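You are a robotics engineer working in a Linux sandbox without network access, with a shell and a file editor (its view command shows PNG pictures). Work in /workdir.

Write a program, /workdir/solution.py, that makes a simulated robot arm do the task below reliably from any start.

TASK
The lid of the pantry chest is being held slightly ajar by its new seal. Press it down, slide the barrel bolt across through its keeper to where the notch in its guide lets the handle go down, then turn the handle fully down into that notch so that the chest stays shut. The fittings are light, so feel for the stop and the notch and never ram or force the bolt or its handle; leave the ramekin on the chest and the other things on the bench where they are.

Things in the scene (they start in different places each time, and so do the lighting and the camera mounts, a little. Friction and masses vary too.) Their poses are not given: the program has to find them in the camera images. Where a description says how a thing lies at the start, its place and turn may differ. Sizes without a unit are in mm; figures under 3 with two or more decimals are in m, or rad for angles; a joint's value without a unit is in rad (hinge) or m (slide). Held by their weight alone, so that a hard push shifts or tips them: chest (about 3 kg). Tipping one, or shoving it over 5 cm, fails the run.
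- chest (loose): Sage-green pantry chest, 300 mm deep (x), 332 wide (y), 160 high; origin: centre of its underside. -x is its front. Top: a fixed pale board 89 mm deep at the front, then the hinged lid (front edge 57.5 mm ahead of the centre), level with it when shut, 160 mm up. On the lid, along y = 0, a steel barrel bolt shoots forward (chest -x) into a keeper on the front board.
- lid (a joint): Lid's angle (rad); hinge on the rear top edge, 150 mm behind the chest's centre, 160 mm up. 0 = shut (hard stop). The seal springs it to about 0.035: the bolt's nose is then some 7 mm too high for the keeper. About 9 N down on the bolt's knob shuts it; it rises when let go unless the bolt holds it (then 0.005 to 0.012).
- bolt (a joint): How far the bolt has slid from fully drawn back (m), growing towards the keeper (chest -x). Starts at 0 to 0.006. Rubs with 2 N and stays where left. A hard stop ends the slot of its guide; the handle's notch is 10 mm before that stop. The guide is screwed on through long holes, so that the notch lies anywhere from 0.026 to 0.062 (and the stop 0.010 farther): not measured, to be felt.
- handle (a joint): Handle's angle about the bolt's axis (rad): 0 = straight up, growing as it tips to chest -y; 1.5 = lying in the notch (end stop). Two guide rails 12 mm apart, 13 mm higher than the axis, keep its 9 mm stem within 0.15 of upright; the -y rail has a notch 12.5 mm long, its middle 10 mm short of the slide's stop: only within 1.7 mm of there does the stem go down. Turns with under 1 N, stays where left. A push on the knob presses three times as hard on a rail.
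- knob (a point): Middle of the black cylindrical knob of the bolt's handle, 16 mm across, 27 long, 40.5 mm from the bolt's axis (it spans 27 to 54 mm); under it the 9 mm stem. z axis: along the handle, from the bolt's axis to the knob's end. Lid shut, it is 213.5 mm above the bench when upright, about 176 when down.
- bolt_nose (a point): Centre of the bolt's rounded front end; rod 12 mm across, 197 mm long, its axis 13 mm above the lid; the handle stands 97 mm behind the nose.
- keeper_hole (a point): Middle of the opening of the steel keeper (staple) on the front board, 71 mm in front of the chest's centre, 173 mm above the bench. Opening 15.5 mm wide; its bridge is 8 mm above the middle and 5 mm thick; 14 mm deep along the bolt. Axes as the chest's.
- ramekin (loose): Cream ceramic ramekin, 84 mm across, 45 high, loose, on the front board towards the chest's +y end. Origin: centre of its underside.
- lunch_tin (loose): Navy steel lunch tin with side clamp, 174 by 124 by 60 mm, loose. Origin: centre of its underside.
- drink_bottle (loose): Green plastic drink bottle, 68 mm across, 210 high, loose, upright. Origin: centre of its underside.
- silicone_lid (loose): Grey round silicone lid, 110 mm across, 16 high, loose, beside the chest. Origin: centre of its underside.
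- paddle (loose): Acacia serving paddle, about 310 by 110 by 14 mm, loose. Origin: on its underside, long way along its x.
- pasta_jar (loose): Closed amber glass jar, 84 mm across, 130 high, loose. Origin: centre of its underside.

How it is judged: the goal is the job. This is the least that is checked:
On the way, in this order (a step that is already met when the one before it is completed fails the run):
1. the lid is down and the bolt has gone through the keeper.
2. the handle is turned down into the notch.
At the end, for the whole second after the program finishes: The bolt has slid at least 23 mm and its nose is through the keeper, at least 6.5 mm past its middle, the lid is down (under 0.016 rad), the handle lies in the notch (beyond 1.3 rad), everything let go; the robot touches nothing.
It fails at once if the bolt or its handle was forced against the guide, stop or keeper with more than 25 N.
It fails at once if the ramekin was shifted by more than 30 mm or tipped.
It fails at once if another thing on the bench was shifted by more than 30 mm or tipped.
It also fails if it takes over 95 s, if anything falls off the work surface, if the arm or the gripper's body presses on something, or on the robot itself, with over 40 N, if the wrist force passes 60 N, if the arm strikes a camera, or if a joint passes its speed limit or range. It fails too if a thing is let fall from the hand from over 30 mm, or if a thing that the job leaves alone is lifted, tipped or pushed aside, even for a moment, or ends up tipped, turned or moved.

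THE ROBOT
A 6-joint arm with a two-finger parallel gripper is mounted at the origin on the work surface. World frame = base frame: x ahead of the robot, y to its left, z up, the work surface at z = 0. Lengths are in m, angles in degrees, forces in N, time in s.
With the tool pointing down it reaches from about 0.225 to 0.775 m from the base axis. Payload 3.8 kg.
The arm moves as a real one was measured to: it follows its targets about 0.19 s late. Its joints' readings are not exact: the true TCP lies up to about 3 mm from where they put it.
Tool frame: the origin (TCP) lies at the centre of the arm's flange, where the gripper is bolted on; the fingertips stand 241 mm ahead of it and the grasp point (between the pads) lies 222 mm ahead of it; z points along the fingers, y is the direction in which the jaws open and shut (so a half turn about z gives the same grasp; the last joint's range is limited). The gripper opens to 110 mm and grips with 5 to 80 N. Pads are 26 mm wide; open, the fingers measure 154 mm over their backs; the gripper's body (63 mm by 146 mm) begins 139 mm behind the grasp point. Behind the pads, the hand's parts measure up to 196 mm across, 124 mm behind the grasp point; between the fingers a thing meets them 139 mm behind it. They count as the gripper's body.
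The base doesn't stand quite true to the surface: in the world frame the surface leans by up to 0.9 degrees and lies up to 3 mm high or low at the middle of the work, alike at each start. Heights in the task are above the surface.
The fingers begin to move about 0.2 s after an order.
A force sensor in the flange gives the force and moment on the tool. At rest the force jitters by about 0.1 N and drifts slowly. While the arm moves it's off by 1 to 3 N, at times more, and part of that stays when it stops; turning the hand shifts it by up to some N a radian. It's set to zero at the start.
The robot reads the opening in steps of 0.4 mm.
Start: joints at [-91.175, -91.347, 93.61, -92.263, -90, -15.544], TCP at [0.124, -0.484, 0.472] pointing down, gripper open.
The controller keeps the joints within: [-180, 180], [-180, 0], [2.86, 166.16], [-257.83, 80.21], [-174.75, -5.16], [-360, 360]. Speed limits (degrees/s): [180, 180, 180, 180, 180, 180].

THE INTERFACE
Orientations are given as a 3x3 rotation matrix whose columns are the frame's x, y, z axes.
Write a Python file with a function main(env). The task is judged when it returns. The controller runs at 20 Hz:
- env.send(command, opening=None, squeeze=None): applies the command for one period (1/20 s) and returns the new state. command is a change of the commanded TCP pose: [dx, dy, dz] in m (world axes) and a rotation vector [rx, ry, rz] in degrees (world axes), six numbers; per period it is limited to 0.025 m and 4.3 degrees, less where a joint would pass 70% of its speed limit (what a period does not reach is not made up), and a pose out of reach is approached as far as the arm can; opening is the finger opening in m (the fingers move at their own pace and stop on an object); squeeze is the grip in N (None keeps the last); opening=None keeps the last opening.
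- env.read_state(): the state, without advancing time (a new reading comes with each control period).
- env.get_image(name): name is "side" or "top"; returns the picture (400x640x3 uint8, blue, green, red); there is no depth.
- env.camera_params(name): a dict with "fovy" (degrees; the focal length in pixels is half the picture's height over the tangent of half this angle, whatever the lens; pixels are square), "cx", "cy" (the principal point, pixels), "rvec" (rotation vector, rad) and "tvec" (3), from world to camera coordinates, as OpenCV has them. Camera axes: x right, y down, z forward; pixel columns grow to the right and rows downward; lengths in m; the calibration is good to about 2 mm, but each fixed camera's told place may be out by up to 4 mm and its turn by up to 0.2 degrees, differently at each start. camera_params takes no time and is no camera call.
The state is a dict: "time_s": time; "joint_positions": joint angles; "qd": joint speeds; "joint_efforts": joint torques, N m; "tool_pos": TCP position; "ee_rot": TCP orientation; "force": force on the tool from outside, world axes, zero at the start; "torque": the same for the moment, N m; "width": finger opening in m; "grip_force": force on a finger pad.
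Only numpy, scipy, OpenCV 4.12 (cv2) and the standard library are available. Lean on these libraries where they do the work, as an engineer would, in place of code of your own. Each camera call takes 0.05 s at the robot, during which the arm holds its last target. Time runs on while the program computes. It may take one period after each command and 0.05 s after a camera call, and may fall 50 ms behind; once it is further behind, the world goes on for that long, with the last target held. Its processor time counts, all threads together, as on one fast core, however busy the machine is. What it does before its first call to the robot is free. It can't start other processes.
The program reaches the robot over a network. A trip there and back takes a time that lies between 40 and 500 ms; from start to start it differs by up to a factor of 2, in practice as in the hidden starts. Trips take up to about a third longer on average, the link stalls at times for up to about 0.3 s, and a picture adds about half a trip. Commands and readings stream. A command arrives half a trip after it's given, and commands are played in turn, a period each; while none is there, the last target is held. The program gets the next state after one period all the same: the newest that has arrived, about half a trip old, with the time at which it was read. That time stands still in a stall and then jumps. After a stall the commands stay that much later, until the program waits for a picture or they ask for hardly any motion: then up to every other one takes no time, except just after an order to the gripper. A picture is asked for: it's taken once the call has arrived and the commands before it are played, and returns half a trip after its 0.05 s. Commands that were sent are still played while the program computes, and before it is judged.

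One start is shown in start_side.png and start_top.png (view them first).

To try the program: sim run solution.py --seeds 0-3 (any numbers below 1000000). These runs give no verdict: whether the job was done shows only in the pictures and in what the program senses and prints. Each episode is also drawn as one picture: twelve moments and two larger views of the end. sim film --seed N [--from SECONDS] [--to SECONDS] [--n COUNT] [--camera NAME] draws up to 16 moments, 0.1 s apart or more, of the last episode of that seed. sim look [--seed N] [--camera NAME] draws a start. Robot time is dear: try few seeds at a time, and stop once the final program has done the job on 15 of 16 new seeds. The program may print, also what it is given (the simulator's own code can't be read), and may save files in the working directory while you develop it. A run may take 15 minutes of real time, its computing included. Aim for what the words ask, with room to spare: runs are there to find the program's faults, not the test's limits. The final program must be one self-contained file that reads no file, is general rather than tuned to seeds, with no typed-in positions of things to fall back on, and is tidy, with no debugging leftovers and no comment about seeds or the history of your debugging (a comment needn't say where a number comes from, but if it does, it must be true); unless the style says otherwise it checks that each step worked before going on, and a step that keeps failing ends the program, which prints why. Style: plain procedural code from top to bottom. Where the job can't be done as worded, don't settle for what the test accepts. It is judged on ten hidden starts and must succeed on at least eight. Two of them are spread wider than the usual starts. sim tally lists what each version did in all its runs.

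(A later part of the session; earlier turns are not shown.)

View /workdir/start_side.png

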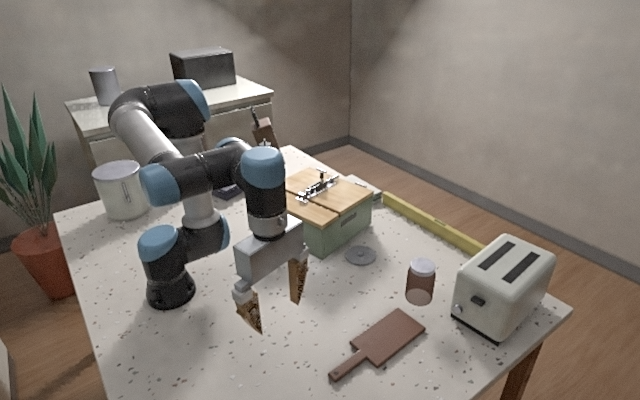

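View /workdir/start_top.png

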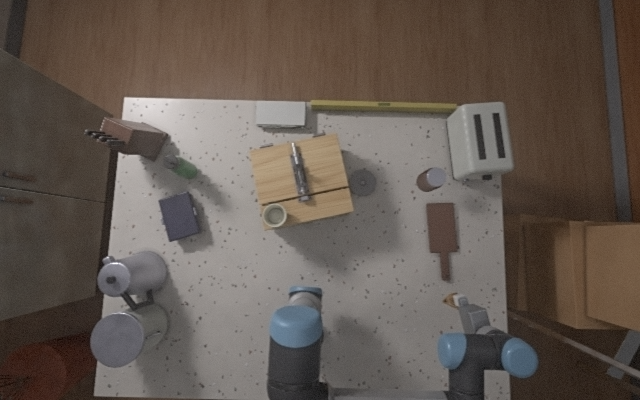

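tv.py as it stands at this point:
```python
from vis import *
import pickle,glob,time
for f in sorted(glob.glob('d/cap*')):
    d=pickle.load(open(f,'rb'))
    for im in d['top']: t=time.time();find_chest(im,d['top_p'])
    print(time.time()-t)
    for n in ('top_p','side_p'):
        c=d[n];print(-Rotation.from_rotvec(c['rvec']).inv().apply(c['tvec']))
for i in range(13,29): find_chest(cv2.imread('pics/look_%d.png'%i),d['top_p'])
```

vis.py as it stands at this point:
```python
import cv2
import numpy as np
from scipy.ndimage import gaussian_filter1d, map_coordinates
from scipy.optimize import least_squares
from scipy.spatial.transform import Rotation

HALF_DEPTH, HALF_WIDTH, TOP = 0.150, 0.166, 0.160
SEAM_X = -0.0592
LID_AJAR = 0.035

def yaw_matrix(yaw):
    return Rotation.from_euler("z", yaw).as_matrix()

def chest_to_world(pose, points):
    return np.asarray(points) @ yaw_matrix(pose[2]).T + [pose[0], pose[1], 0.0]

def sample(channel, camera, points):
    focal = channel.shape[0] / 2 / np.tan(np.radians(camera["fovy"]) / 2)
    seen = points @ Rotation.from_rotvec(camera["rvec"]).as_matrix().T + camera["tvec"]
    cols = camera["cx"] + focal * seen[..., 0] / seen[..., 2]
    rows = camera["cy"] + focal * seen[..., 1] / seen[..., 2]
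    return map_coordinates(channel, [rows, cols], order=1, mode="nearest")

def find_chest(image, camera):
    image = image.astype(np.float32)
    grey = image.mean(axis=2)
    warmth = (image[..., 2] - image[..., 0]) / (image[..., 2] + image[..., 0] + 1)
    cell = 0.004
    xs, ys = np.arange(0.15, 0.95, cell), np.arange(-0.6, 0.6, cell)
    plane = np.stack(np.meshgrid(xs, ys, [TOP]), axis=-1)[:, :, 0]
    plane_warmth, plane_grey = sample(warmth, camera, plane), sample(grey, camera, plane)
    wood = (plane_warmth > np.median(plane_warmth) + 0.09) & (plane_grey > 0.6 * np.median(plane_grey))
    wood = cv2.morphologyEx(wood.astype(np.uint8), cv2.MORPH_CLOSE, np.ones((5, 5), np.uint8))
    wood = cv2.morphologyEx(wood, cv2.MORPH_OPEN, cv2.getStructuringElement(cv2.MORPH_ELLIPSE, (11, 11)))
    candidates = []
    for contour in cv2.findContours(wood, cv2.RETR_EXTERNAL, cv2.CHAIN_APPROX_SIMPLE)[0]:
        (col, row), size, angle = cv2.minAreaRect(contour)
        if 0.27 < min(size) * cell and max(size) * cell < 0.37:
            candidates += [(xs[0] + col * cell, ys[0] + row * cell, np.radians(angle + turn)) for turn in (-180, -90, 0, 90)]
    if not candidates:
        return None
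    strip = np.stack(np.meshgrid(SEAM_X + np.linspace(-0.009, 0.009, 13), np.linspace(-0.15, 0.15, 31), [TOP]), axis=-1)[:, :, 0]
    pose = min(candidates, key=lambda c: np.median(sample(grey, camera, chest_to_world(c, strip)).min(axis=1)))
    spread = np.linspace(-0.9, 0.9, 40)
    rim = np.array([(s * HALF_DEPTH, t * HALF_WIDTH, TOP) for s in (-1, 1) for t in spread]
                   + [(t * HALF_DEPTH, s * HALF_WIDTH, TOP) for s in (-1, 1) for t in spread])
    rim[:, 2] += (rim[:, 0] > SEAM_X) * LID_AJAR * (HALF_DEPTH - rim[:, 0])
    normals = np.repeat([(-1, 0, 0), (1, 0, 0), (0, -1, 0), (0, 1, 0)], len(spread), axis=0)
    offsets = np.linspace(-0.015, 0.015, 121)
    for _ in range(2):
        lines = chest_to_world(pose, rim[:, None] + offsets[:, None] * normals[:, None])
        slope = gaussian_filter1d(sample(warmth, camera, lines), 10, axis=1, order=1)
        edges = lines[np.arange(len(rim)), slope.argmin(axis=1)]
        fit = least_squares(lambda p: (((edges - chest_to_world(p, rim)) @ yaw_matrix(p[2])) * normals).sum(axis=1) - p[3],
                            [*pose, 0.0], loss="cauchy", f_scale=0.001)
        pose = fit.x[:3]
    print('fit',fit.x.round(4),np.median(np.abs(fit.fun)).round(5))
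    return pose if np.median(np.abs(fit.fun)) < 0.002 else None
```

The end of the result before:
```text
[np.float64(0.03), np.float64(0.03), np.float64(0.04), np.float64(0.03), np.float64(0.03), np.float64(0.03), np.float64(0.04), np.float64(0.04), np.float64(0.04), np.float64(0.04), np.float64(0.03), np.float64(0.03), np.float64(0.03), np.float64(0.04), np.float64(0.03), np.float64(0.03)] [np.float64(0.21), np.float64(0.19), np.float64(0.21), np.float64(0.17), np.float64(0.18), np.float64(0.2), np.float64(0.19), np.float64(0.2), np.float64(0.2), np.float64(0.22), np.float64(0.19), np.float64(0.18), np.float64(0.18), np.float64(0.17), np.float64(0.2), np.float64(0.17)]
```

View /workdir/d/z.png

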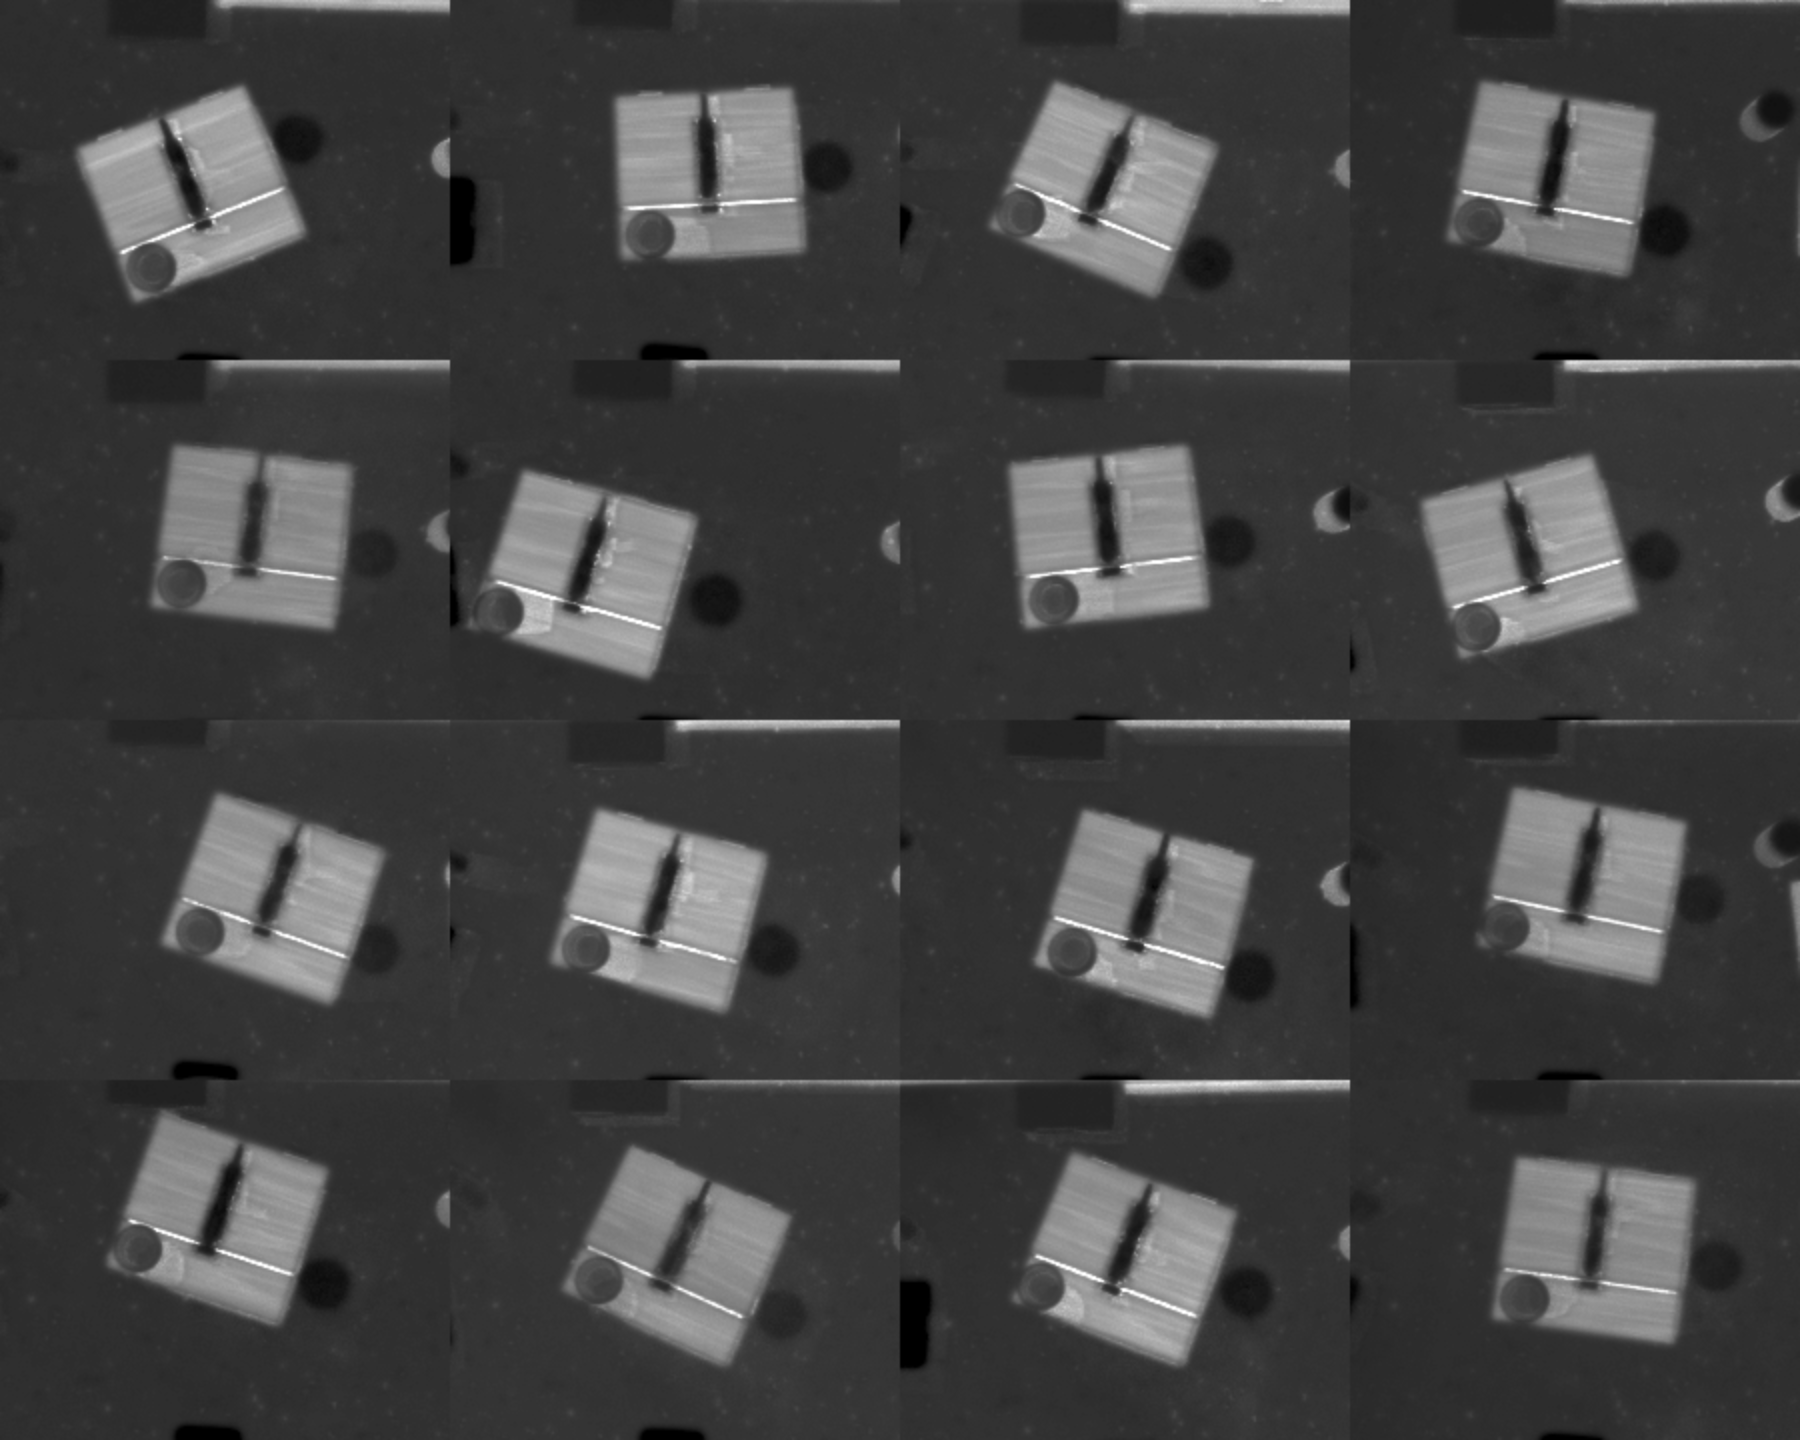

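```bash
cd /workdir; python3 - <<'E'
s=open('vis.py').read()
a=s.index('    cell = 0.004');b=s.index('    strip =')
s=s[:a]+'''    cell = 0.006
    xs, ys = np.arange(0.05, 1.05, cell), np.arange(-0.7, 0.7, cell)
    plane = grid(xs, ys, TOP)
    tint = sample(warmth / (grey + 1), camera, plane)
    wood = (tint > np.percentile(tint, 30) + 0.18).astype(np.float32)
    span = np.arange(-42, 43) * cell
    matches = []
    for yaw in np.radians(np.arange(-90, 90, 3)):
        local = np.abs(grid(span, span, 0) @ yaw_matrix(yaw))
        outside = np.maximum(local[..., 0] - HALF_DEPTH, local[..., 1] - HALF_WIDTH)
        template = (-np.sign(outside) * (np.abs(outside) < 0.03)).astype(np.float32)
        _, score, _, (col, row) = cv2.minMaxLoc(cv2.matchTemplate(wood, template, cv2.TM_CCORR))
        matches.append((score, xs[col] - span[0], ys[row] - span[0], yaw))
    _, x, y, yaw = max(matches)
    candidates = [(x, y, yaw + turn * np.pi / 2) for turn in (-1, 0, 1, 2)]
'''+s[b:]
s=s.replace("warmth = (image[..., 2] - image[..., 0]) / (image[..., 2] + image[..., 0] + 1)","warmth = image[..., 2] - image[..., 0]")
s=s.replace("def sample(",'''def grid(xs, ys, z):
    return np.stack(np.meshgrid(xs, ys, [z]), axis=-1)[:, :, 0]

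def sample(''')
open('vis.py','w').write(s)
E
python3 tv.py
cat > exp_body.py <<'E'
import pickle,time
TIP=np.array([0,0,.241])
def main(env):
    pose=find_chest(np.mean([env.get_image('top') for _ in range(2)],axis=0),env.camera_params('top'))
    C=yaw_matrix(pose[2]); O=np.array([pose[0],pose[1],0])
    s=env.read_state()
    tip=lambda s:(s['tool_pos']+s['ee_rot']@TIP-O)@C
    cmd=tip(s); log=[]; ims={}; ph=['go']; F0=np.zeros(3)
    def step(d,rot=(0,0,0),**k):
        nonlocal s,cmd
        s=env.send(np.r_[C@d,rot],**k); cmd=cmd+d
        f=s['force']@C-F0
        log.append((ph[0],np.r_[s['time_s'],cmd*1e3,tip(s)*1e3,f,s['torque']@C,s['width']*1e3,s['grip_force']]))
        return f
    def move(goal,T,rot=np.zeros(3),**k):
        d=np.array(goal)-cmd; u=np.linspace(0,1,int(T*20)+1); u=u*u*(3-2*u)
        for w in np.diff(u): step(d*w,rot*w,**k)
    def wait(T,**k):
        return np.mean([step(np.zeros(3),**k) for _ in range(int(T*20))][-5:],axis=0)
    def guard(d,v,lim,dist):
        d=np.array(d,float)
        for i in range(int(dist/v*20)):
            f=step(d*v/20)
            if -f@d>lim: break
    R=C@np.array([[0,1,0],[1,0,0],[0,0,-1.]])
    rot=Rotation.from_matrix(R@s['ee_rot'].T).as_rotvec(degrees=True)
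    move(cmd+[0,0,.06],.6,opening=0,squeeze=20)
    move([.04,-.06,.28],3,rot)
    move([.04,-.06,.176],1.5)
    F0+=wait(1)
    ims['a']=env.get_image('side')
    ph[0]='touch'
    guard([0,0,-1],.003,11,.03); wait(1)
    z=tip(s)[2]
    ph[0]='go'
    move([.04,-.06,.25],1); move([.04,0,.25],1,opening=.05); move([.04,0,z+.049],1.5)
    F0+=wait(1)
    ims['b']=env.get_image('side')
    ph[0]='close'
    for w in np.arange(.05,.008,-.0005): step(np.zeros(3),opening=w,squeeze=5)
    wait(1)
    ph[0]='centre'
    f=np.zeros(3)
    for i in range(50): f=step(np.array([np.clip(f[0]*.0003,-.002,.002)/20,0,0]))
    wait(1,opening=0,squeeze=25)
    ims['c']=env.get_image('side')
    ph[0]='press'
    guard([0,0,-1],.002,10,.008); wait(1)
    ph[0]='slide'
    guard([-1,0,0],.003,7,.08); wait(1)
    ph[0]='back'
    guard([1,0,0],.003,7,.0105); wait(1)
    ims['d']=env.get_image('side')
    pickle.dump((log,ims,pose,env.camera_params('side')),open('d/exp_%d.pkl'%(pose[0]*1e3),'wb'))
E
cat vis.py exp_body.py > exp.py; sim run exp.py --seeds 1
cat > show.py <<'E'
import pickle,sys,numpy as np
log=pickle.load(open(sys.argv[1],'rb'))[0]
n=int(sys.argv[2])
for i,(p,r) in enumerate(log):
    if i%n==0 and (p in sys.argv[3:] or (len(sys.argv)==3 and p!='go')): print('%-6s %5.2f c %6.1f %6.1f %6.1f p %6.2f %6.2f %6.2f f %5.1f %5.1f %5.1f t %5.2f %5.2f %6.3f w %4.1f %4.1f'%(p,*r))
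E
python3 show.py d/exp_*.pkl 4
```

```text
fit [ 5.013e-01  1.710e-01  2.620e-02 -2.000e-04] 0.00054
fit [ 5.012e-01  1.709e-01  2.750e-02 -1.000e-04] 0.00064
fit [0.5013 0.1709 0.0264 0.    ] 0.00063
0.03939342498779297
[ 0.35095882 -0.02499565  1.38975128]
[-0.1518065  -1.04870312  0.9039286 ]
fit [ 5.759e-01  5.150e-02 -4.379e-01  4.000e-04] 0.00064
fit [ 5.759e-01  5.140e-02 -4.377e-01  3.000e-04] 0.00054
fit [ 5.760e-01  5.170e-02 -4.368e-01  4.000e-04] 0.00054
0.041158199310302734
[ 0.36612813 -0.03508204  1.36731423]
[-0.15123188 -1.06340794  0.88992818]
fit [ 0.5023  0.0386  0.3714 -0.0024] 0.00051
fit [ 0.5356 -0.0843  0.0434 -0.0019] 0.00074
fit [ 0.5103  0.0146 -0.4032 -0.0042] 0.00083
fit [ 0.5303  0.016  -0.1874 -0.0014] 0.00062
fit [ 0.5303 -0.0738 -0.1282 -0.0009] 0.0007
fit [ 0.4649  0.1366 -0.2797 -0.0015] 0.00073
fit [ 0.5312  0.0077  0.1112 -0.0011] 0.00063
fit [ 0.497   0.0614  0.2697 -0.0034] 0.00055
fit [ 0.5279 -0.1113 -0.3497 -0.0031] 0.00088
fit [ 0.5083  0.004  -0.2772 -0.004 ] 0.00069
fit [ 0.5019 -0.0607 -0.2929 -0.0019] 0.00069
fit [ 0.5537 -0.039  -0.2129 -0.0019] 0.00068
fit [ 6.019e-01 -1.220e-02 -3.326e-01 -4.000e-04] 0.00077
fit [ 0.535  -0.0286 -0.4304 -0.0029] 0.00077
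fit [ 0.5298 -0.0246 -0.3691 -0.0033] 0.00089
fit [ 5.430e-01 -5.900e-02 -1.432e-01 -5.000e-04] 0.00071
seed 1: ran (60.68 s)
  peaks (forces smoothed over 0.04 s; joint_speed as a share of its limit): {'wrist_N': 21.15, 'joint_speed': 0.34}
  printed:
    fit [ 5.012e-01  1.710e-01  2.680e-02 -1.000e-04] 0.00055
seed 1 drawn, picture: /workdir/pics/film_3_1.png
1 run
touch   7.43 c   40.0  -60.0  175.5 p  39.99 -60.00 176.00 f   0.2   0.1   0.2 t  0.02  0.00  0.018 w  0.4  0.0
touch   7.63 c   40.0  -60.0  174.9 p  40.00 -60.00 175.99 f   0.1   0.1  -0.0 t  0.02  0.00  0.008 w  0.4  0.0
touch   7.83 c   40.0  -60.0  174.3 p  39.99 -60.00 175.62 f   0.2  -0.2   0.4 t  0.03 -0.01  0.014 w  0.4  0.0
touch   8.03 c   40.0  -60.0  173.7 p  40.00 -60.00 175.06 f   0.7  -0.7   0.6 t  0.02 -0.00 -0.001 w  0.4  0.0
touch   8.23 c   40.0  -60.0  173.1 p  39.99 -60.00 174.46 f   0.7   0.1   0.3 t  0.03 -0.01  0.007 w  0.4  0.0
touch   8.43 c   40.0  -60.0  172.5 p  39.99 -59.99 173.85 f   0.3  -0.2   0.2 t  0.02  0.00  0.010 w  0.4  0.0
touch   8.63 c   40.0  -60.0  171.9 p  39.99 -60.00 173.26 f  -0.2  -0.1   0.7 t  0.03  0.00  0.014 w  0.4  0.0
touch   8.83 c   40.0  -60.0  171.3 p  39.99 -60.00 172.66 f  -0.2  -0.2   0.7 t  0.03  0.00  0.019 w  0.4  0.0
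touch   9.03 c   40.0  -60.0  170.7 p  39.99 -60.00 172.06 f   0.2  -0.5   0.1 t  0.02  0.00  0.014 w  0.4  0.0
touch   9.23 c   40.0  -60.0  170.1 p  39.99 -60.00 171.46 f   0.4  -0.4   0.6 t  0.02 -0.01  0.004 w  0.4  0.0
touch   9.43 c   40.0  -60.0  169.5 p  39.99 -60.00 170.86 f   0.3  -0.3   0.1 t  0.02 -0.01  0.015 w  0.4  0.0
touch   9.63 c   40.0  -60.0  168.9 p  39.99 -60.00 170.26 f   0.4  -0.1   0.4 t  0.02 -0.01  0.009 w  0.4  0.0
touch   9.83 c   40.0  -60.0  168.3 p  39.99 -60.00 169.66 f   0.0  -0.3   0.7 t  0.03 -0.00  0.014 w  0.4  0.0
touch  10.03 c   40.0  -60.0  167.7 p  39.99 -60.00 169.05 f  -0.1  -0.5   0.1 t  0.02 -0.01  0.016 w  0.4  0.0
touch  10.23 c   40.0  -60.0  167.1 p  39.99 -59.99 168.46 f   0.4  -0.8   0.2 t  0.01  0.00  0.004 w  0.4  0.0
touch  10.43 c   40.0  -60.0  166.5 p  39.99 -59.99 167.86 f   0.6  -0.6   0.7 t  0.02 -0.01  0.009 w  0.4  0.0
touch  10.63 c   40.0  -60.0  165.9 p  39.99 -60.00 167.26 f   0.8  -0.2  -0.1 t  0.03 -0.01 -0.001 w  0.4  0.0
touch  10.83 c   40.0  -60.0  165.3 p  39.99 -60.00 166.65 f   1.1  -0.5   0.0 t  0.03 -0.01 -0.009 w  0.4  0.0
touch  11.03 c   40.0  -60.0  164.7 p  40.00 -60.00 166.05 f   1.2  -0.0   0.1 t  0.02 -0.01  0.001 w  0.4  0.0
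touch  11.23 c   40.0  -60.0  164.1 p  39.99 -60.00 165.45 f   0.6  -0.8  -0.0 t  0.01  0.00 -0.003 w  0.4  0.0
touch  11.43 c   40.0  -60.0  163.5 p  40.00 -60.00 164.90 f   0.4  -0.7   0.5 t  0.01  0.05 -0.001 w  0.4  0.3
touch  11.63 c   40.0  -60.0  162.9 p  40.02 -60.01 164.35 f   0.3  -0.7   1.4 t -0.00  0.16 -0.001 w  0.4  0.7
touch  11.83 c   40.0  -60.0  162.3 p  40.04 -60.01 163.82 f  -0.3  -1.1   2.2 t -0.01  0.26  0.004 w  0.4  1.2
touch  12.03 c   40.0  -60.0  161.7 p  40.05 -60.01 163.28 f  -0.1  -1.4   3.1 t -0.02  0.36 -0.006 w  0.4  1.6
touch  12.23 c   40.0  -60.0  161.1 p  40.06 -60.02 162.75 f  -1.1  -0.8   4.3 t -0.02  0.48  0.008 w  0.4  2.1
touch  12.43 c   40.0  -60.0  160.5 p  40.08 -60.03 162.21 f  -1.6  -1.3   5.7 t -0.02  0.59  0.013 w  0.4  2.5
touch  12.63 c   40.0  -60.0  159.9 p  40.10 -60.02 161.68 f  -2.0  -0.3   7.3 t -0.03  0.69  0.012 w  0.4  3.0
touch  12.83 c   40.0  -60.0  159.3 p  40.11 -60.03 161.15 f  -2.3  -0.5   7.5 t -0.04  0.80  0.007 w  0.4  3.4
touch  13.03 c   40.0  -60.0  158.7 p  40.14 -60.02 160.62 f  -2.3  -0.7   8.6 t -0.05  0.91  0.008 w  0.4  3.9
touch  13.23 c   40.0  -60.0  158.3 p  40.20 -60.04 160.23 f  -3.9  -0.7  12.4 t -0.05  1.35  0.012 w  0.4  5.9
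touch  13.43 c   40.0  -60.0  158.3 p  40.28 -60.04 159.97 f  -5.2  -0.4  17.2 t -0.05  1.91 -0.001 w  0.4  8.2
touch  13.63 c   40.0  -60.0  158.3 p  40.33 -60.04 159.80 f  -6.4  -0.7  20.0 t -0.07  2.32  0.001 w  0.4  9.7
touch  13.83 c   40.0  -60.0  158.3 p  40.34 -60.04 159.77 f  -6.3  -0.5  20.4 t -0.06  2.39 -0.002 w  0.4 10.0
touch  14.03 c   40.0  -60.0  158.3 p  40.34 -60.04 159.76 f  -6.4  -0.1  20.3 t -0.06  2.40 -0.004 w  0.4 10.0
close  19.27 c   40.0   -0.0  208.8 p  39.99  -0.00 208.75 f  -0.1  -0.3  -0.2 t  0.02 -0.00  0.005 w 50.2  0.0
close  19.48 c   40.0   -0.0  208.8 p  39.99   0.00 208.76 f   0.1   0.0  -0.2 t  0.02 -0.00  0.004 w 50.2  0.0
close  19.68 c   40.0   -0.0  208.8 p  39.99   0.00 208.77 f  -0.2  -0.1   0.0 t  0.03 -0.01  0.004 w 49.8  0.0
close  19.88 c   40.0   -0.0  208.8 p  39.99   0.00 208.76 f   0.1  -0.2  -0.1 t  0.02 -0.00  0.005 w 47.8  0.0
close  20.07 c   40.0   -0.0  208.8 p  39.99   0.00 208.75 f  -0.2  -0.4  -0.2 t  0.02  0.00  0.003 w 45.8  0.0
close  20.27 c   40.0   -0.0  208.8 p  39.99   0.00 208.75 f  -0.1  -0.1  -0.0 t  0.02 -0.00  0.008 w 43.8  0.0
close  20.48 c   40.0   -0.0  208.8 p  39.99   0.01 208.75 f  -0.2  -0.0  -0.2 t  0.02  0.00  0.003 w 41.9  0.0
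close  20.68 c   40.0   -0.0  208.8 p  39.99   0.00 208.76 f  -0.0  -0.3  -0.1 t  0.02 -0.00  0.008 w 39.9  0.0
close  20.88 c   40.0   -0.0  208.8 p  39.99   0.00 208.75 f  -0.2  -0.4  -0.3 t  0.03 -0.00  0.010 w 37.9  0.0
close  21.07 c   40.0   -0.0  208.8 p  39.99   0.00 208.75 f  -0.2  -0.4  -0.1 t  0.02  0.00  0.005 w 35.9  0.0
close  21.27 c   40.0   -0.0  208.8 p  39.99   0.00 208.76 f  -0.0  -0.3   0.1 t  0.02 -0.00  0.005 w 34.0  0.0
close  21.48 c   40.0   -0.0  208.8 p  39.99   0.01 208.76 f   0.0  -0.2   0.1 t  0.02  0.00  0.008 w 32.0  0.0
close  21.68 c   40.0   -0.0  208.8 p  39.99   0.00 208.76 f  -0.1  -0.4  -0.1 t  0.02 -0.00  0.002 w 29.6  0.0
close  21.88 c   40.0   -0.0  208.8 p  39.99   0.00 208.75 f  -0.0  -0.5  -0.1 t  0.02 -0.00  0.006 w 27.7  0.0
close  22.07 c   40.0   -0.0  208.8 p  40.00   0.00 208.75 f   0.3  -0.4   0.0 t  0.02 -0.08  0.003 w 25.7  0.1
close  22.27 c   40.0   -0.0  208.8 p  40.18  -0.01 208.79 f   2.3  -0.5  -0.7 t  0.05 -0.66  0.015 w 23.7  1.0
close  22.48 c   40.0   -0.0  208.8 p  40.19  -0.02 208.79 f   2.1  -0.1  -0.8 t  0.05 -0.66  0.019 w 21.7  1.0
close  22.68 c   40.0   -0.0  208.8 p  40.19  -0.02 208.79 f   2.0  -0.1  -0.4 t  0.05 -0.66  0.022 w 19.8  1.0
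close  22.88 c   40.0   -0.0  208.8 p  40.19  -0.02 208.79 f   2.1   0.0  -0.4 t  0.04 -0.66  0.019 w 17.8  1.0
close  23.07 c   40.0   -0.0  208.8 p  40.20  -0.02 208.79 f   1.9   0.4  -0.2 t  0.05 -0.67  0.021 w 15.8  1.0
close  23.27 c   40.0   -0.0  208.8 p  40.18  -0.02 208.79 f   1.8  -0.0  -0.4 t  0.04 -0.65  0.026 w 14.2  5.0
close  23.48 c   40.0   -0.0  208.8 p  40.19  -0.02 208.78 f   1.9   0.0  -0.6 t  0.04 -0.64  0.021 w 14.2  5.0
close  23.68 c   40.0   -0.0  208.8 p  40.18  -0.02 208.77 f   1.7  -0.0  -0.3 t  0.04 -0.65  0.024 w 14.2  5.0
close  23.88 c   40.0   -0.0  208.8 p  40.19  -0.02 208.78 f   2.0   0.2  -0.3 t  0.04 -0.64  0.031 w 14.2  5.0
close  24.07 c   40.0   -0.0  208.8 p  40.18  -0.02 208.78 f   1.9   0.1  -0.4 t  0.04 -0.65  0.018 w 14.2  5.0
close  24.27 c   40.0   -0.0  208.8 p  40.18  -0.02 208.79 f   2.0   0.1  -0.3 t  0.05 -0.65  0.026 w 14.2  5.0
centre 24.48 c   40.1   -0.0  208.8 p  40.18  -0.02 208.78 f   2.0  -0.1  -0.5 t  0.04 -0.65  0.024 w 14.2  5.0
centre 24.68 c   40.2   -0.0  208.8 p  40.18  -0.02 208.78 f   2.0   0.1  -0.6 t  0.04 -0.65  0.023 w 14.2  5.0
centre 24.88 c   40.3   -0.0  208.8 p  40.21  -0.02 208.77 f   1.6   0.0  -0.4 t  0.03 -0.54  0.018 w 14.2  5.0
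centre 25.07 c   40.4   -0.0  208.8 p  40.26  -0.02 208.76 f   1.4   0.0  -0.1 t  0.01 -0.35  0.008 w 14.2  5.0
centre 25.27 c   40.5   -0.0  208.8 p  40.33  -0.02 208.76 f   0.7   0.0   0.4 t  0.00 -0.17  0.014 w 14.2  5.0
centre 25.48 c   40.5   -0.0  208.8 p  40.38  -0.02 208.75 f   0.4   0.4   0.4 t -0.02 -0.01  0.009 w 14.2  5.0
centre 25.68 c   40.5   -0.0  208.8 p  40.41  -0.02 208.75 f   0.0   0.2   0.3 t -0.03  0.10  0.002 w 14.2  5.0
centre 25.88 c   40.5   -0.0  208.8 p  40.43  -0.02 208.75 f  -0.0   0.4   0.6 t -0.04  0.16  0.006 w 14.2  5.0
centre 26.07 c   40.5   -0.0  208.8 p  40.44  -0.02 208.75 f  -0.1   0.1   0.6 t -0.05  0.18  0.011 w 14.2  5.0
centre 26.27 c   40.5   -0.0  208.8 p  40.44  -0.02 208.75 f   0.0   0.2   0.6 t -0.04  0.19  0.003 w 14.2  5.0
centre 26.48 c   40.5   -0.0  208.8 p  40.44  -0.02 208.75 f  -0.1   0.4   0.6 t -0.05  0.19  0.001 w 14.2  5.0
centre 26.68 c   40.5   -0.0  208.8 p  40.44  -0.02 208.75 f  -0.1   0.1   0.7 t -0.05  0.17 -0.003 w 14.2  5.0
centre 26.88 c   40.5   -0.0  208.8 p  40.44  -0.02 208.76 f  -0.2   0.2   0.7 t -0.04  0.17  0.002 w 14.2  5.0
centre 27.07 c   40.5   -0.0  208.8 p  40.43  -0.03 208.76 f   0.1   0.3   0.4 t -0.04  0.15  0.001 w 14.2  5.0
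centre 27.27 c   40.5   -0.0  208.8 p  40.36  -0.02 208.70 f  -0.1  -0.2  -0.1 t -0.06  0.29  0.002 w 13.0 25.0
centre 27.48 c   40.5   -0.0  208.8 p  40.36  -0.03 208.70 f  -0.2  -0.1   0.1 t -0.07  0.29 -0.004 w 13.0 25.0
centre 27.68 c   40.5   -0.0  208.8 p  40.36  -0.02 208.70 f  -0.2  -0.4  -0.2 t -0.06  0.29  0.005 w 13.0 25.0
press  28.32 c   40.5   -0.0  208.7 p  40.36  -0.02 208.70 f  -0.0  -0.4  -0.0 t -0.06  0.29 -0.005 w 13.0 25.0
press  28.52 c   40.5   -0.0  208.3 p  40.36  -0.03 208.70 f  -0.2  -0.5   0.0 t -0.06  0.29  0.001 w 13.0 25.0
press  28.72 c   40.5   -0.0  207.9 p  40.34  -0.02 208.61 f  -0.6  -0.3   0.2 t -0.08  0.40 -0.001 w 13.0 25.0
press  28.92 c   40.5   -0.0  207.5 p  40.29  -0.02 208.32 f  -1.4  -0.1   0.8 t -0.12  0.71 -0.007 w 13.0 25.0
press  29.12 c   40.5   -0.0  207.1 p  40.33  -0.03 208.01 f  -1.0   0.6   1.5 t -0.13  0.69 -0.010 w 13.0 25.0
press  29.32 c   40.5   -0.0  206.7 p  40.38  -0.03 207.69 f  -1.4   0.4   2.3 t -0.13  0.67 -0.003 w 13.0 25.0
press  29.52 c   40.5   -0.0  206.3 p  40.42  -0.03 207.37 f  -1.5   0.4   3.5 t -0.14  0.65 -0.004 w 13.0 25.0
press  29.72 c   40.5   -0.0  205.9 p  40.47  -0.03 207.05 f  -1.5   0.1   4.2 t -0.15  0.63 -0.005 w 13.0 25.0
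press  29.92 c   40.5   -0.0  205.5 p  40.52  -0.04 206.72 f  -1.6  -0.2   4.8 t -0.17  0.61 -0.005 w 13.0 25.0
press  30.12 c   40.5   -0.0  205.1 p  40.56  -0.03 206.40 f  -2.2  -0.1   5.7 t -0.18  0.61  0.009 w 13.0 25.0
press  30.32 c   40.5   -0.0  204.7 p  40.60  -0.04 206.07 f  -2.3   0.4   6.1 t -0.20  0.60  0.006 w 13.0 25.0
press  30.52 c   40.5   -0.0  204.3 p  40.64  -0.05 205.74 f  -1.5   0.8   6.6 t -0.20  0.60  0.002 w 13.0 25.0
press  30.72 c   40.5   -0.0  203.9 p  40.68  -0.05 205.41 f  -1.5   1.1   7.4 t -0.21  0.59  0.004 w 13.0 25.0
press  30.92 c   40.5   -0.0  203.5 p  40.72  -0.05 205.08 f  -1.3   0.4   8.0 t -0.23  0.59 -0.005 w 13.0 25.0
press  31.12 c   40.5   -0.0  203.1 p  40.76  -0.05 204.75 f  -1.7   0.3   8.7 t -0.24  0.59 -0.007 w 13.0 25.0
press  31.32 c   40.5   -0.0  202.7 p  40.81  -0.06 204.42 f  -2.0   0.1  10.3 t -0.26  0.60 -0.002 w 13.0 25.0
press  31.52 c   40.5   -0.0  202.7 p  40.96  -0.06 204.29 f  -2.1  -0.4  13.3 t -0.28  0.63  0.001 w 13.0 25.0
press  31.72 c   40.5   -0.0  202.7 p  41.09  -0.05 204.19 f  -2.6  -0.2  15.3 t -0.30  0.65  0.005 w 13.0 25.0
press  31.92 c   40.5   -0.0  202.7 p  41.13  -0.05 204.17 f  -2.5   0.1  15.6 t -0.31  0.65  0.004 w 13.0 25.0
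press  32.12 c   40.5   -0.0  202.7 p  41.13  -0.05 204.17 f  -2.6   0.1  15.5 t -0.30  0.67  0.009 w 13.0 25.0
press  32.32 c   40.5   -0.0  202.7 p  41.13  -0.06 204.17 f  -2.9  -0.2  15.9 t -0.30  0.66  0.009 w 13.0 25.0
slide  32.52 c   39.9   -0.0  202.7 p  41.13  -0.05 204.17 f  -2.9   0.1  15.7 t -0.30  0.66  0.005 w 13.0 25.0
slide  32.72 c   39.3   -0.0  202.7 p  41.10  -0.05 204.17 f  -2.3   0.2  15.7 t -0.27  0.45  0.016 w 13.0 25.0
slide  32.92 c   38.7   -0.0  202.7 p  40.92  -0.05 204.20 f   1.2   0.2  14.0 t -0.18 -0.58  0.029 w 13.0 25.0
slide  33.12 c   38.1   -0.0  202.7 p  40.43  -0.05 204.20 f   1.0   0.2  13.7 t -0.16 -0.70  0.035 w 13.0 25.0
slide  33.32 c   37.5   -0.0  202.7 p  39.83  -0.05 204.19 f   1.6   0.2  13.9 t -0.15 -0.70  0.034 w 13.0 25.0
slide  33.52 c   36.9   -0.0  202.7 p  39.22  -0.05 204.19 f   1.4   0.3  13.7 t -0.15 -0.70  0.033 w 13.0 25.0
slide  33.72 c   36.3   -0.0  202.7 p  38.62  -0.05 204.18 f   1.9   0.2  13.6 t -0.16 -0.70  0.026 w 13.0 25.0
slide  33.92 c   35.7   -0.0  202.7 p  38.03  -0.05 204.19 f   1.4   0.3  13.5 t -0.16 -0.70  0.032 w 13.0 25.0
slide  34.12 c   35.1   -0.0  202.7 p  37.42  -0.05 204.18 f   2.1   0.3  13.5 t -0.16 -0.71  0.017 w 13.0 25.0
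slide  34.32 c   34.5   -0.0  202.7 p  36.82  -0.05 204.17 f   2.1  -0.2  13.8 t -0.16 -0.70  0.028 w 13.0 25.0
slide  34.52 c   33.9   -0.0  202.7 p  36.22  -0.05 204.17 f   2.1  -0.1  13.9 t -0.17 -0.70  0.018 w 13.0 25.0
slide  34.72 c   33.3   -0.0  202.7 p  35.61  -0.05 204.16 f   2.0  -0.0  13.5 t -0.16 -0.70  0.022 w 13.0 25.0
slide  34.92 c   32.7   -0.0  202.7 p  35.01  -0.05 204.16 f   2.4  -0.0  13.6 t -0.17 -0.70  0.017 w 13.0 25.0
slide  35.12 c   32.1   -0.0  202.7 p  34.42  -0.05 204.16 f   2.3   0.2  13.9 t -0.16 -0.70  0.025 w 13.0 25.0
slide  35.32 c   31.5   -0.0  202.7 p  33.82  -0.05 204.15 f   2.3   0.3  13.7 t -0.16 -0.71  0.024 w 13.0 25.0
slide  35.52 c   30.9   -0.0  202.7 p  33.22  -0.05 204.15 f   1.8  -0.0  13.5 t -0.16 -0.71  0.025 w 13.0 25.0
slide  35.72 c   30.3   -0.0  202.7 p  32.61  -0.05 204.14 f   1.7   0.5  13.9 t -0.16 -0.71  0.027 w 13.0 25.0
slide  35.92 c   29.7   -0.0  202.7 p  32.01  -0.05 204.14 f   1.8   0.2  13.8 t -0.16 -0.71  0.025 w 13.0 25.0
slide  36.12 c   29.1   -0.0  202.7 p  31.41  -0.06 204.13 f   1.5   0.3  13.6 t -0.17 -0.71  0.033 w 13.0 25.0
slide  36.32 c   28.5   -0.0  202.7 p  30.81  -0.05 204.13 f   1.6   0.3  13.5 t -0.16 -0.71  0.032 w 13.0 25.0
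slide  36.52 c   27.9   -0.0  202.7 p  30.20  -0.05 204.13 f   2.0  -0.0  12.7 t -0.17 -0.70  0.024 w 13.0 25.0
slide  36.72 c   27.3   -0.0  202.7 p  29.61  -0.05 204.12 f   2.1  -0.2  13.1 t -0.17 -0.70  0.018 w 13.0 25.0
slide  36.92 c   26.7   -0.0  202.7 p  29.01  -0.05 204.12 f   2.0  -0.7  13.3 t -0.17 -0.72  0.018 w 13.0 25.0
slide  37.12 c   26.1   -0.0  202.7 p  28.41  -0.06 204.12 f   2.3  -0.2  13.2 t -0.17 -0.71  0.015 w 13.0 25.0
slide  37.32 c   25.5   -0.0  202.7 p  27.80  -0.06 204.12 f   2.4   0.1  13.1 t -0.17 -0.71  0.015 w 13.0 25.0
slide  37.52 c   24.9   -0.0  202.7 p  27.20  -0.06 204.11 f   2.6   0.1  13.1 t -0.18 -0.71  0.014 w 13.0 25.0
slide  37.72 c   24.3   -0.0  202.7 p  26.60  -0.05 204.11 f   2.7   0.4  12.6 t -0.18 -0.71  0.020 w 13.0 25.0
slide  37.92 c   23.7   -0.0  202.7 p  26.00  -0.06 204.10 f   2.5   0.6  12.9 t -0.18 -0.70  0.014 w 13.0 25.0
slide  38.12 c   23.1   -0.0  202.7 p  25.40  -0.05 204.09 f   2.5   0.3  13.0 t -0.18 -0.71  0.012 w 13.0 25.0
slide  38.32 c   22.5   -0.0  202.7 p  24.80  -0.05 204.09 f   2.9   0.0  12.7 t -0.18 -0.71 -0.001 w 13.0 25.0
slide  38.52 c   21.9   -0.0  202.7 p  24.20  -0.05 204.09 f   3.1  -0.1  12.9 t -0.18 -0.71  0.001 w 13.0 25.0
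slide  38.72 c   21.3   -0.0  202.7 p  23.59  -0.06 204.08 f   3.0   0.5  13.5 t -0.18 -0.71  0.004 w 13.0 25.0
slide  38.92 c   20.7   -0.0  202.7 p  22.99  -0.06 204.08 f   2.7   0.2  13.0 t -0.18 -0.72  0.012 w 13.0 25.0
slide  39.12 c   20.1   -0.0  202.7 p  22.39  -0.06 204.07 f   2.6   0.6  13.5 t -0.17 -0.71  0.015 w 13.0 25.0
slide  39.32 c   19.5   -0.0  202.7 p  21.79  -0.06 204.07 f   2.7   0.4  12.9 t -0.17 -0.72  0.013 w 13.0 25.0
slide  39.52 c   18.9   -0.0  202.7 p  21.19  -0.05 204.07 f   2.3   0.3  13.2 t -0.18 -0.71  0.018 w 13.0 25.0
slide  39.72 c   18.3   -0.0  202.7 p  20.59  -0.06 204.06 f   2.2   0.7  13.1 t -0.18 -0.71  0.029 w 13.0 25.0
slide  39.92 c   17.7   -0.0  202.7 p  19.99  -0.06 204.06 f   1.5   0.6  13.0 t -0.18 -0.71  0.026 w 13.0 25.0
slide  40.12 c   17.1   -0.0  202.7 p  19.39  -0.06 204.05 f   1.9   0.4  13.0 t -0.18 -0.70  0.021 w 13.0 25.0
slide  40.32 c   16.5   -0.0  202.7 p  18.78  -0.06 204.06 f   1.5   0.3  12.7 t -0.19 -0.70  0.035 w 13.0 25.0
slide  40.52 c   15.9   -0.0  202.7 p  18.18  -0.05 204.05 f   1.9   0.7  12.6 t -0.18 -0.71  0.026 w 13.0 25.0
slide  40.72 c   15.3   -0.0  202.7 p  17.58  -0.06 204.05 f   2.6   0.7  12.9 t -0.18 -0.71  0.018 w 13.0 25.0
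slide  40.92 c   14.7   -0.0  202.7 p  16.98  -0.06 204.04 f   2.9   0.7  12.7 t -0.19 -0.71  0.003 w 13.0 25.0
slide  41.12 c   14.1   -0.0  202.7 p  16.38  -0.06 204.04 f   3.0   0.5  13.0 t -0.19 -0.71  0.013 w 13.0 25.0
slide  41.32 c   13.5   -0.0  202.7 p  15.77  -0.06 204.02 f   2.6   0.7  13.0 t -0.18 -0.72  0.016 w 13.0 25.0
slide  41.52 c   12.9   -0.0  202.7 p  15.18  -0.06 204.03 f   2.2   0.5  13.4 t -0.17 -0.71  0.021 w 13.0 25.0
slide  41.72 c   12.3   -0.0  202.7 p  14.57  -0.06 204.03 f   1.7   0.3  13.0 t -0.19 -0.72  0.028 w 13.0 25.0
slide  41.92 c   11.7   -0.0  202.7 p  13.97  -0.06 204.02 f   1.8   0.4  13.1 t -0.18 -0.71  0.016 w 13.0 25.0
slide  42.12 c   11.1   -0.0  202.7 p  13.37  -0.06 204.01 f   2.5   0.0  13.0 t -0.18 -0.72  0.013 w 13.0 25.0
slide  42.32 c   10.5   -0.0  202.7 p  12.77  -0.06 204.01 f   2.3   0.3  13.0 t -0.19 -0.71  0.020 w 13.0 25.0
slide  42.52 c    9.9   -0.0  202.7 p  12.17  -0.06 204.01 f   2.3   0.4  12.4 t -0.20 -0.71  0.022 w 13.0 25.0
slide  42.72 c    9.3   -0.0  202.7 p  11.57  -0.07 204.00 f   2.0   0.5  12.2 t -0.20 -0.70  0.029 w 13.0 25.0
slide  42.92 c    8.7   -0.0  202.7 p  10.96  -0.07 204.00 f   1.4   0.1  11.9 t -0.21 -0.71  0.034 w 13.0 25.0
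slide  43.12 c    8.1   -0.0  202.7 p  10.37  -0.06 204.00 f   1.5   0.1  11.9 t -0.20 -0.71  0.033 w 13.0 25.0
slide  43.32 c    7.5   -0.0  202.7 p   9.76  -0.06 203.98 f   1.5   0.5  12.1 t -0.20 -0.70  0.031 w 13.0 25.0
slide  43.52 c    6.9   -0.0  202.7 p   9.16  -0.06 203.98 f   2.5   0.1  12.0 t -0.20 -0.71  0.016 w 13.0 25.0
slide  43.72 c    6.3   -0.0  202.7 p   8.57  -0.06 203.99 f   2.8  -0.0  11.6 t -0.22 -0.71  0.008 w 13.0 25.0
slide  43.92 c    5.7   -0.0  202.7 p   7.96  -0.07 203.98 f   2.9  -0.5  12.3 t -0.19 -0.72  0.012 w 13.0 25.0
slide  44.12 c    5.1   -0.0  202.7 p   7.36  -0.06 203.97 f   2.4  -0.5  12.7 t -0.19 -0.72  0.017 w 13.0 25.0
slide  44.32 c    4.5   -0.0  202.7 p   6.76  -0.06 203.97 f   2.6  -0.2  11.8 t -0.21 -0.71  0.015 w 13.0 25.0
slide  44.52 c    3.9   -0.0  202.7 p   6.15  -0.07 203.97 f   2.4   0.1  11.9 t -0.21 -0.71  0.024 w 13.0 25.0
slide  44.72 c    3.3   -0.0  202.7 p   5.55  -0.07 203.97 f   2.4  -0.1  11.0 t -0.22 -0.70  0.013 w 13.0 25.0
slide  44.92 c    2.7   -0.0  202.7 p   4.95  -0.07 203.96 f   2.3  -0.6  11.6 t -0.21 -0.71  0.013 w 13.0 25.0
slide  45.12 c    2.1   -0.0  202.7 p   4.35  -0.07 203.96 f   2.2  -0.4  11.5 t -0.21 -0.71  0.017 w 13.0 25.0
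slide  45.32 c    1.5   -0.0  202.7 p   3.75  -0.07 203.95 f   2.6  -0.2  12.0 t -0.20 -0.71  0.014 w 13.0 25.0
slide  45.52 c    0.9   -0.0  202.7 p   3.14  -0.07 203.94 f   2.6  -0.1  11.5 t -0.21 -0.71  0.009 w 13.0 25.0
slide  45.72 c    0.3   -0.0  202.7 p   2.55  -0.08 203.94 f   2.5  -0.8  11.8 t -0.22 -0.71  0.016 w 13.0 25.0
slide  45.92 c   -0.3   -0.0  202.7 p   1.95  -0.07 203.94 f   1.9  -0.1  12.3 t -0.21 -0.71  0.021 w 13.0 25.0
slide  46.12 c   -0.9   -0.0  202.7 p   1.35  -0.07 203.94 f   1.8   0.0  11.5 t -0.21 -0.71  0.024 w 13.0 25.0
slide  46.32 c   -1.5   -0.0  202.7 p   0.74  -0.07 203.92 f   1.5   0.1  11.9 t -0.21 -0.71  0.031 w 13.0 25.0
slide  46.52 c   -2.1   -0.0  202.7 p   0.14  -0.07 203.93 f   2.0  -0.3  12.1 t -0.21 -0.71  0.026 w 13.0 25.0
slide  46.72 c   -2.7   -0.0  202.7 p  -0.46  -0.07 203.92 f   2.1  -0.4  11.9 t -0.21 -0.71  0.020 w 13.0 25.0
slide  46.92 c   -3.3   -0.0  202.7 p  -1.06  -0.07 203.92 f   2.9  -0.1  12.2 t -0.21 -0.71  0.012 w 13.0 25.0
slide  47.12 c   -3.9   -0.0  202.7 p  -1.66  -0.06 203.92 f   2.4   0.2  12.1 t -0.21 -0.72  0.020 w 13.0 25.0
slide  47.32 c   -4.5   -0.0  202.7 p  -2.26  -0.07 203.91 f   2.1  -0.0  11.5 t -0.22 -0.71  0.024 w 13.0 25.0
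slide  47.52 c   -5.1   -0.0  202.7 p  -2.87  -0.07 203.90 f   2.0  -0.4  12.0 t -0.21 -0.71  0.022 w 13.0 25.0
slide  47.72 c   -5.7   -0.0  202.7 p  -3.48  -0.07 203.89 f   2.7  -0.4  12.0 t -0.21 -0.72  0.010 w 13.0 25.0
slide  47.92 c   -6.3   -0.0  202.7 p  -4.07  -0.07 203.90 f   2.7   0.0  12.2 t -0.21 -0.71  0.018 w 13.0 25.0
slide  48.12 c   -6.9   -0.0  202.7 p  -4.67  -0.07 203.89 f   2.9   0.1  12.5 t -0.21 -0.72  0.005 w 13.0 25.0
slide  48.32 c   -7.5   -0.0  202.7 p  -5.27  -0.07 203.89 f   3.0   0.1  12.3 t -0.20 -0.72  0.009 w 13.0 25.0
slide  48.52 c   -8.1   -0.0  202.7 p  -5.87  -0.07 203.89 f   3.2   0.2  12.2 t -0.21 -0.72  0.008 w 13.0 25.0
slide  48.72 c   -8.7   -0.0  202.7 p  -6.48  -0.07 203.88 f   2.4   0.1  11.7 t -0.21 -0.72  0.013 w 13.0 25.0
slide  48.92 c   -9.3   -0.0  202.7 p  -7.08  -0.07 203.88 f   2.8  -0.1  12.1 t -0.21 -0.71  0.015 w 13.0 25.0
slide  49.12 c   -9.9   -0.0  202.7 p  -7.68  -0.07 203.88 f   2.8  -0.4  12.0 t -0.20 -0.72  0.007 w 13.0 25.0
slide  49.32 c  -10.5   -0.0  202.7 p  -8.28  -0.08 203.87 f   2.7  -0.2  11.6 t -0.21 -0.72  0.008 w 13.0 25.0
slide  49.52 c  -11.1   -0.0  202.7 p  -8.88  -0.07 203.87 f   2.6  -0.9  11.6 t -0.23 -0.71  0.016 w 13.0 25.0
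slide  49.72 c  -11.7   -0.0  202.7 p  -9.49  -0.07 203.87 f   2.5  -0.8  12.2 t -0.22 -0.71  0.012 w 13.0 25.0
slide  49.92 c  -12.3   -0.0  202.7 p -10.08  -0.08 203.85 f   2.5  -0.9  12.4 t -0.21 -0.72  0.012 w 13.0 25.0
slide  50.12 c  -12.9   -0.0  202.7 p -10.68  -0.07 203.86 f   1.9  -0.8  12.0 t -0.20 -0.72  0.018 w 13.0 25.0
slide  50.32 c  -13.5   -0.0  202.7 p -11.29  -0.08 203.85 f   1.9  -0.1  12.0 t -0.22 -0.72  0.025 w 13.0 25.0
slide  50.52 c  -14.1   -0.0  202.7 p -11.89  -0.07 203.85 f   2.0  -0.4  12.8 t -0.20 -0.72  0.021 w 13.0 25.0
slide  50.72 c  -14.7   -0.0  202.7 p -12.49  -0.08 203.84 f   2.0  -0.5  12.6 t -0.21 -0.72  0.019 w 13.0 25.0
slide  50.92 c  -15.3   -0.0  202.7 p -13.09  -0.08 203.83 f   2.8  -0.2  12.2 t -0.21 -0.72  0.006 w 13.0 25.0
slide  51.12 c  -15.9   -0.0  202.7 p -13.70  -0.07 203.83 f   2.6   0.3  11.5 t -0.21 -0.72  0.008 w 13.0 25.0
slide  51.32 c  -16.5   -0.0  202.7 p -14.30  -0.08 203.83 f   2.5  -0.0  11.7 t -0.23 -0.71  0.017 w 13.0 25.0
slide  51.52 c  -17.1   -0.0  202.7 p -14.90  -0.08 203.83 f   1.9  -0.1  11.2 t -0.23 -0.71  0.018 w 13.0 25.0
slide  51.72 c  -17.7   -0.0  202.7 p -15.50  -0.07 203.83 f   2.3   0.2  10.9 t -0.22 -0.71  0.024 w 13.0 25.0
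slide  51.92 c  -18.3   -0.0  202.7 p -16.10  -0.07 203.83 f   2.5   0.2  11.4 t -0.23 -0.72  0.021 w 13.0 25.0
slide  52.12 c  -18.9   -0.0  202.7 p -16.70  -0.08 203.82 f   2.3  -0.3  11.1 t -0.23 -0.72  0.013 w 13.0 25.0
slide  52.32 c  -19.5   -0.0  202.7 p -17.31  -0.07 203.81 f   2.5  -0.5  11.1 t -0.23 -0.72  0.017 w 13.0 25.0
slide  52.52 c  -20.1   -0.0  202.7 p -17.91  -0.07 203.80 f   2.4  -0.1  11.4 t -0.23 -0.72  0.017 w 13.0 25.0
slide  52.72 c  -20.7   -0.0  202.7 p -18.50  -0.08 203.81 f   2.1   0.3  11.5 t -0.23 -0.72  0.022 w 13.0 25.0
slide  52.92 c  -21.3   -0.0  202.7 p -19.11  -0.08 203.81 f   1.9   0.3  10.9 t -0.23 -0.71  0.025 w 13.0 25.0
slide  53.12 c  -21.9   -0.0  202.7 p -19.59  -0.08 203.81 f   3.8   0.3  10.2 t -0.19 -1.32  0.032 w 13.0 25.0
slide  53.32 c  -22.5   -0.0  202.7 p -19.89  -0.09 203.84 f   7.1   0.5   9.0 t -0.10 -2.43  0.053 w 13.0 25.0
slide  53.52 c  -22.5   -0.0  202.7 p -20.17  -0.10 203.88 f  10.3   0.9   6.8 t -0.01 -3.57  0.090 w 13.0 25.0
slide  53.72 c  -22.5   -0.0  202.7 p -20.40  -0.10 203.91 f  13.2   1.0   5.2 t  0.08 -4.59  0.107 w 13.0 25.0
slide  53.92 c  -22.5   -0.0  202.7 p -20.46  -0.10 203.91 f  14.0   0.7   4.9 t  0.10 -4.80  0.109 w 13.0 25.0
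slide  54.12 c  -22.5   -0.0  202.7 p -20.47  -0.10 203.91 f  14.0   0.9   4.8 t  0.11 -4.83  0.113 w 13.0 25.0
slide  54.32 c  -22.5   -0.0  202.7 p -20.46  -0.11 203.91 f  14.1   0.8   5.1 t  0.10 -4.84  0.112 w 13.0 25.0
back   54.52 c  -21.9   -0.0  202.7 p -20.46  -0.10 203.92 f  13.9   1.1   5.0 t  0.10 -4.83  0.109 w 13.0 25.0
back   54.72 c  -21.3   -0.0  202.7 p -20.44  -0.11 203.91 f  13.5   0.8   5.3 t  0.09 -4.61  0.101 w 13.0 25.0
back   54.92 c  -20.7   -0.0  202.7 p -20.25  -0.11 203.87 f  10.1   0.6   6.7 t -0.03 -3.54  0.089 w 13.0 25.0
back   55.12 c  -20.1   -0.0  202.7 p -20.01  -0.12 203.84 f   6.8   0.5   8.6 t -0.17 -2.34  0.054 w 13.0 25.0
back   55.32 c  -19.5   -0.0  202.7 p -19.72  -0.13 203.81 f   3.4   0.4  10.1 t -0.31 -1.20  0.042 w 13.0 25.0
back   55.52 c  -18.9   -0.0  202.7 p -19.42  -0.13 203.78 f   0.5   0.3  11.8 t -0.40 -0.12  0.016 w 13.0 25.0
back   55.72 c  -18.3   -0.0  202.7 p -19.08  -0.12 203.76 f  -2.0  -0.0  13.0 t -0.45  0.65 -0.003 w 13.0 25.0
back   55.92 c  -17.7   -0.0  202.7 p -18.50  -0.12 203.76 f  -2.5   0.3  12.8 t -0.45  0.66 -0.001 w 13.0 25.0
back   56.12 c  -17.1   -0.0  202.7 p -17.90  -0.11 203.76 f  -2.0   0.3  13.0 t -0.45  0.65  0.002 w 13.0 25.0
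back   56.32 c  -16.5   -0.0  202.7 p -17.30  -0.11 203.77 f  -2.2   0.5  13.3 t -0.45  0.65  0.006 w 13.0 25.0
back   56.52 c  -15.9   -0.0  202.7 p -16.70  -0.11 203.77 f  -1.7  -0.4  13.0 t -0.45  0.65 -0.006 w 13.0 25.0
back   56.72 c  -15.3   -0.0  202.7 p -16.10  -0.11 203.77 f  -1.9  -0.3  12.9 t -0.45  0.65 -0.006 w 13.0 25.0
back   56.92 c  -14.7   -0.0  202.7 p -15.49  -0.11 203.78 f  -2.5  -0.5  13.6 t -0.45  0.65  0.001 w 13.0 25.0
back   57.12 c  -14.1   -0.0  202.7 p -14.89  -0.12 203.79 f  -2.4  -0.2  12.9 t -0.45  0.66  0.003 w 13.0 25.0
back   57.32 c  -13.5   -0.0  202.7 p -14.29  -0.11 203.79 f  -2.0   0.0  12.7 t -0.45  0.65 -0.000 w 13.0 25.0
back   57.52 c  -12.9   -0.0  202.7 p -13.69  -0.11 203.79 f  -2.5   0.5  13.5 t -0.44  0.66  0.009 w 13.0 25.0
back   57.72 c  -12.3   -0.0  202.7 p -13.08  -0.12 203.80 f  -1.7   0.1  13.9 t -0.44  0.66 -0.002 w 13.0 25.0
back   57.92 c  -12.0   -0.0  202.7 p -12.49  -0.11 203.80 f  -2.2   0.7  13.8 t -0.43  0.65 -0.001 w 13.0 25.0
back   58.12 c  -12.0   -0.0  202.7 p -11.88  -0.11 203.81 f  -2.7  -0.1  14.3 t -0.43  0.66  0.007 w 13.0 25.0
back   58.32 c  -12.0   -0.0  202.7 p -11.54  -0.11 203.81 f  -2.5   0.3  13.6 t -0.43  0.66  0.010 w 13.0 25.0
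back   58.52 c  -12.0   -0.0  202.7 p -11.48  -0.12 203.81 f  -2.5   0.3  13.8 t -0.43  0.65  0.003 w 13.0 25.0
back   58.72 c  -12.0   -0.0  202.7 p -11.47  -0.11 203.81 f  -2.3   0.1  13.7 t -0.44  0.65  0.008 w 13.0 25.0
```

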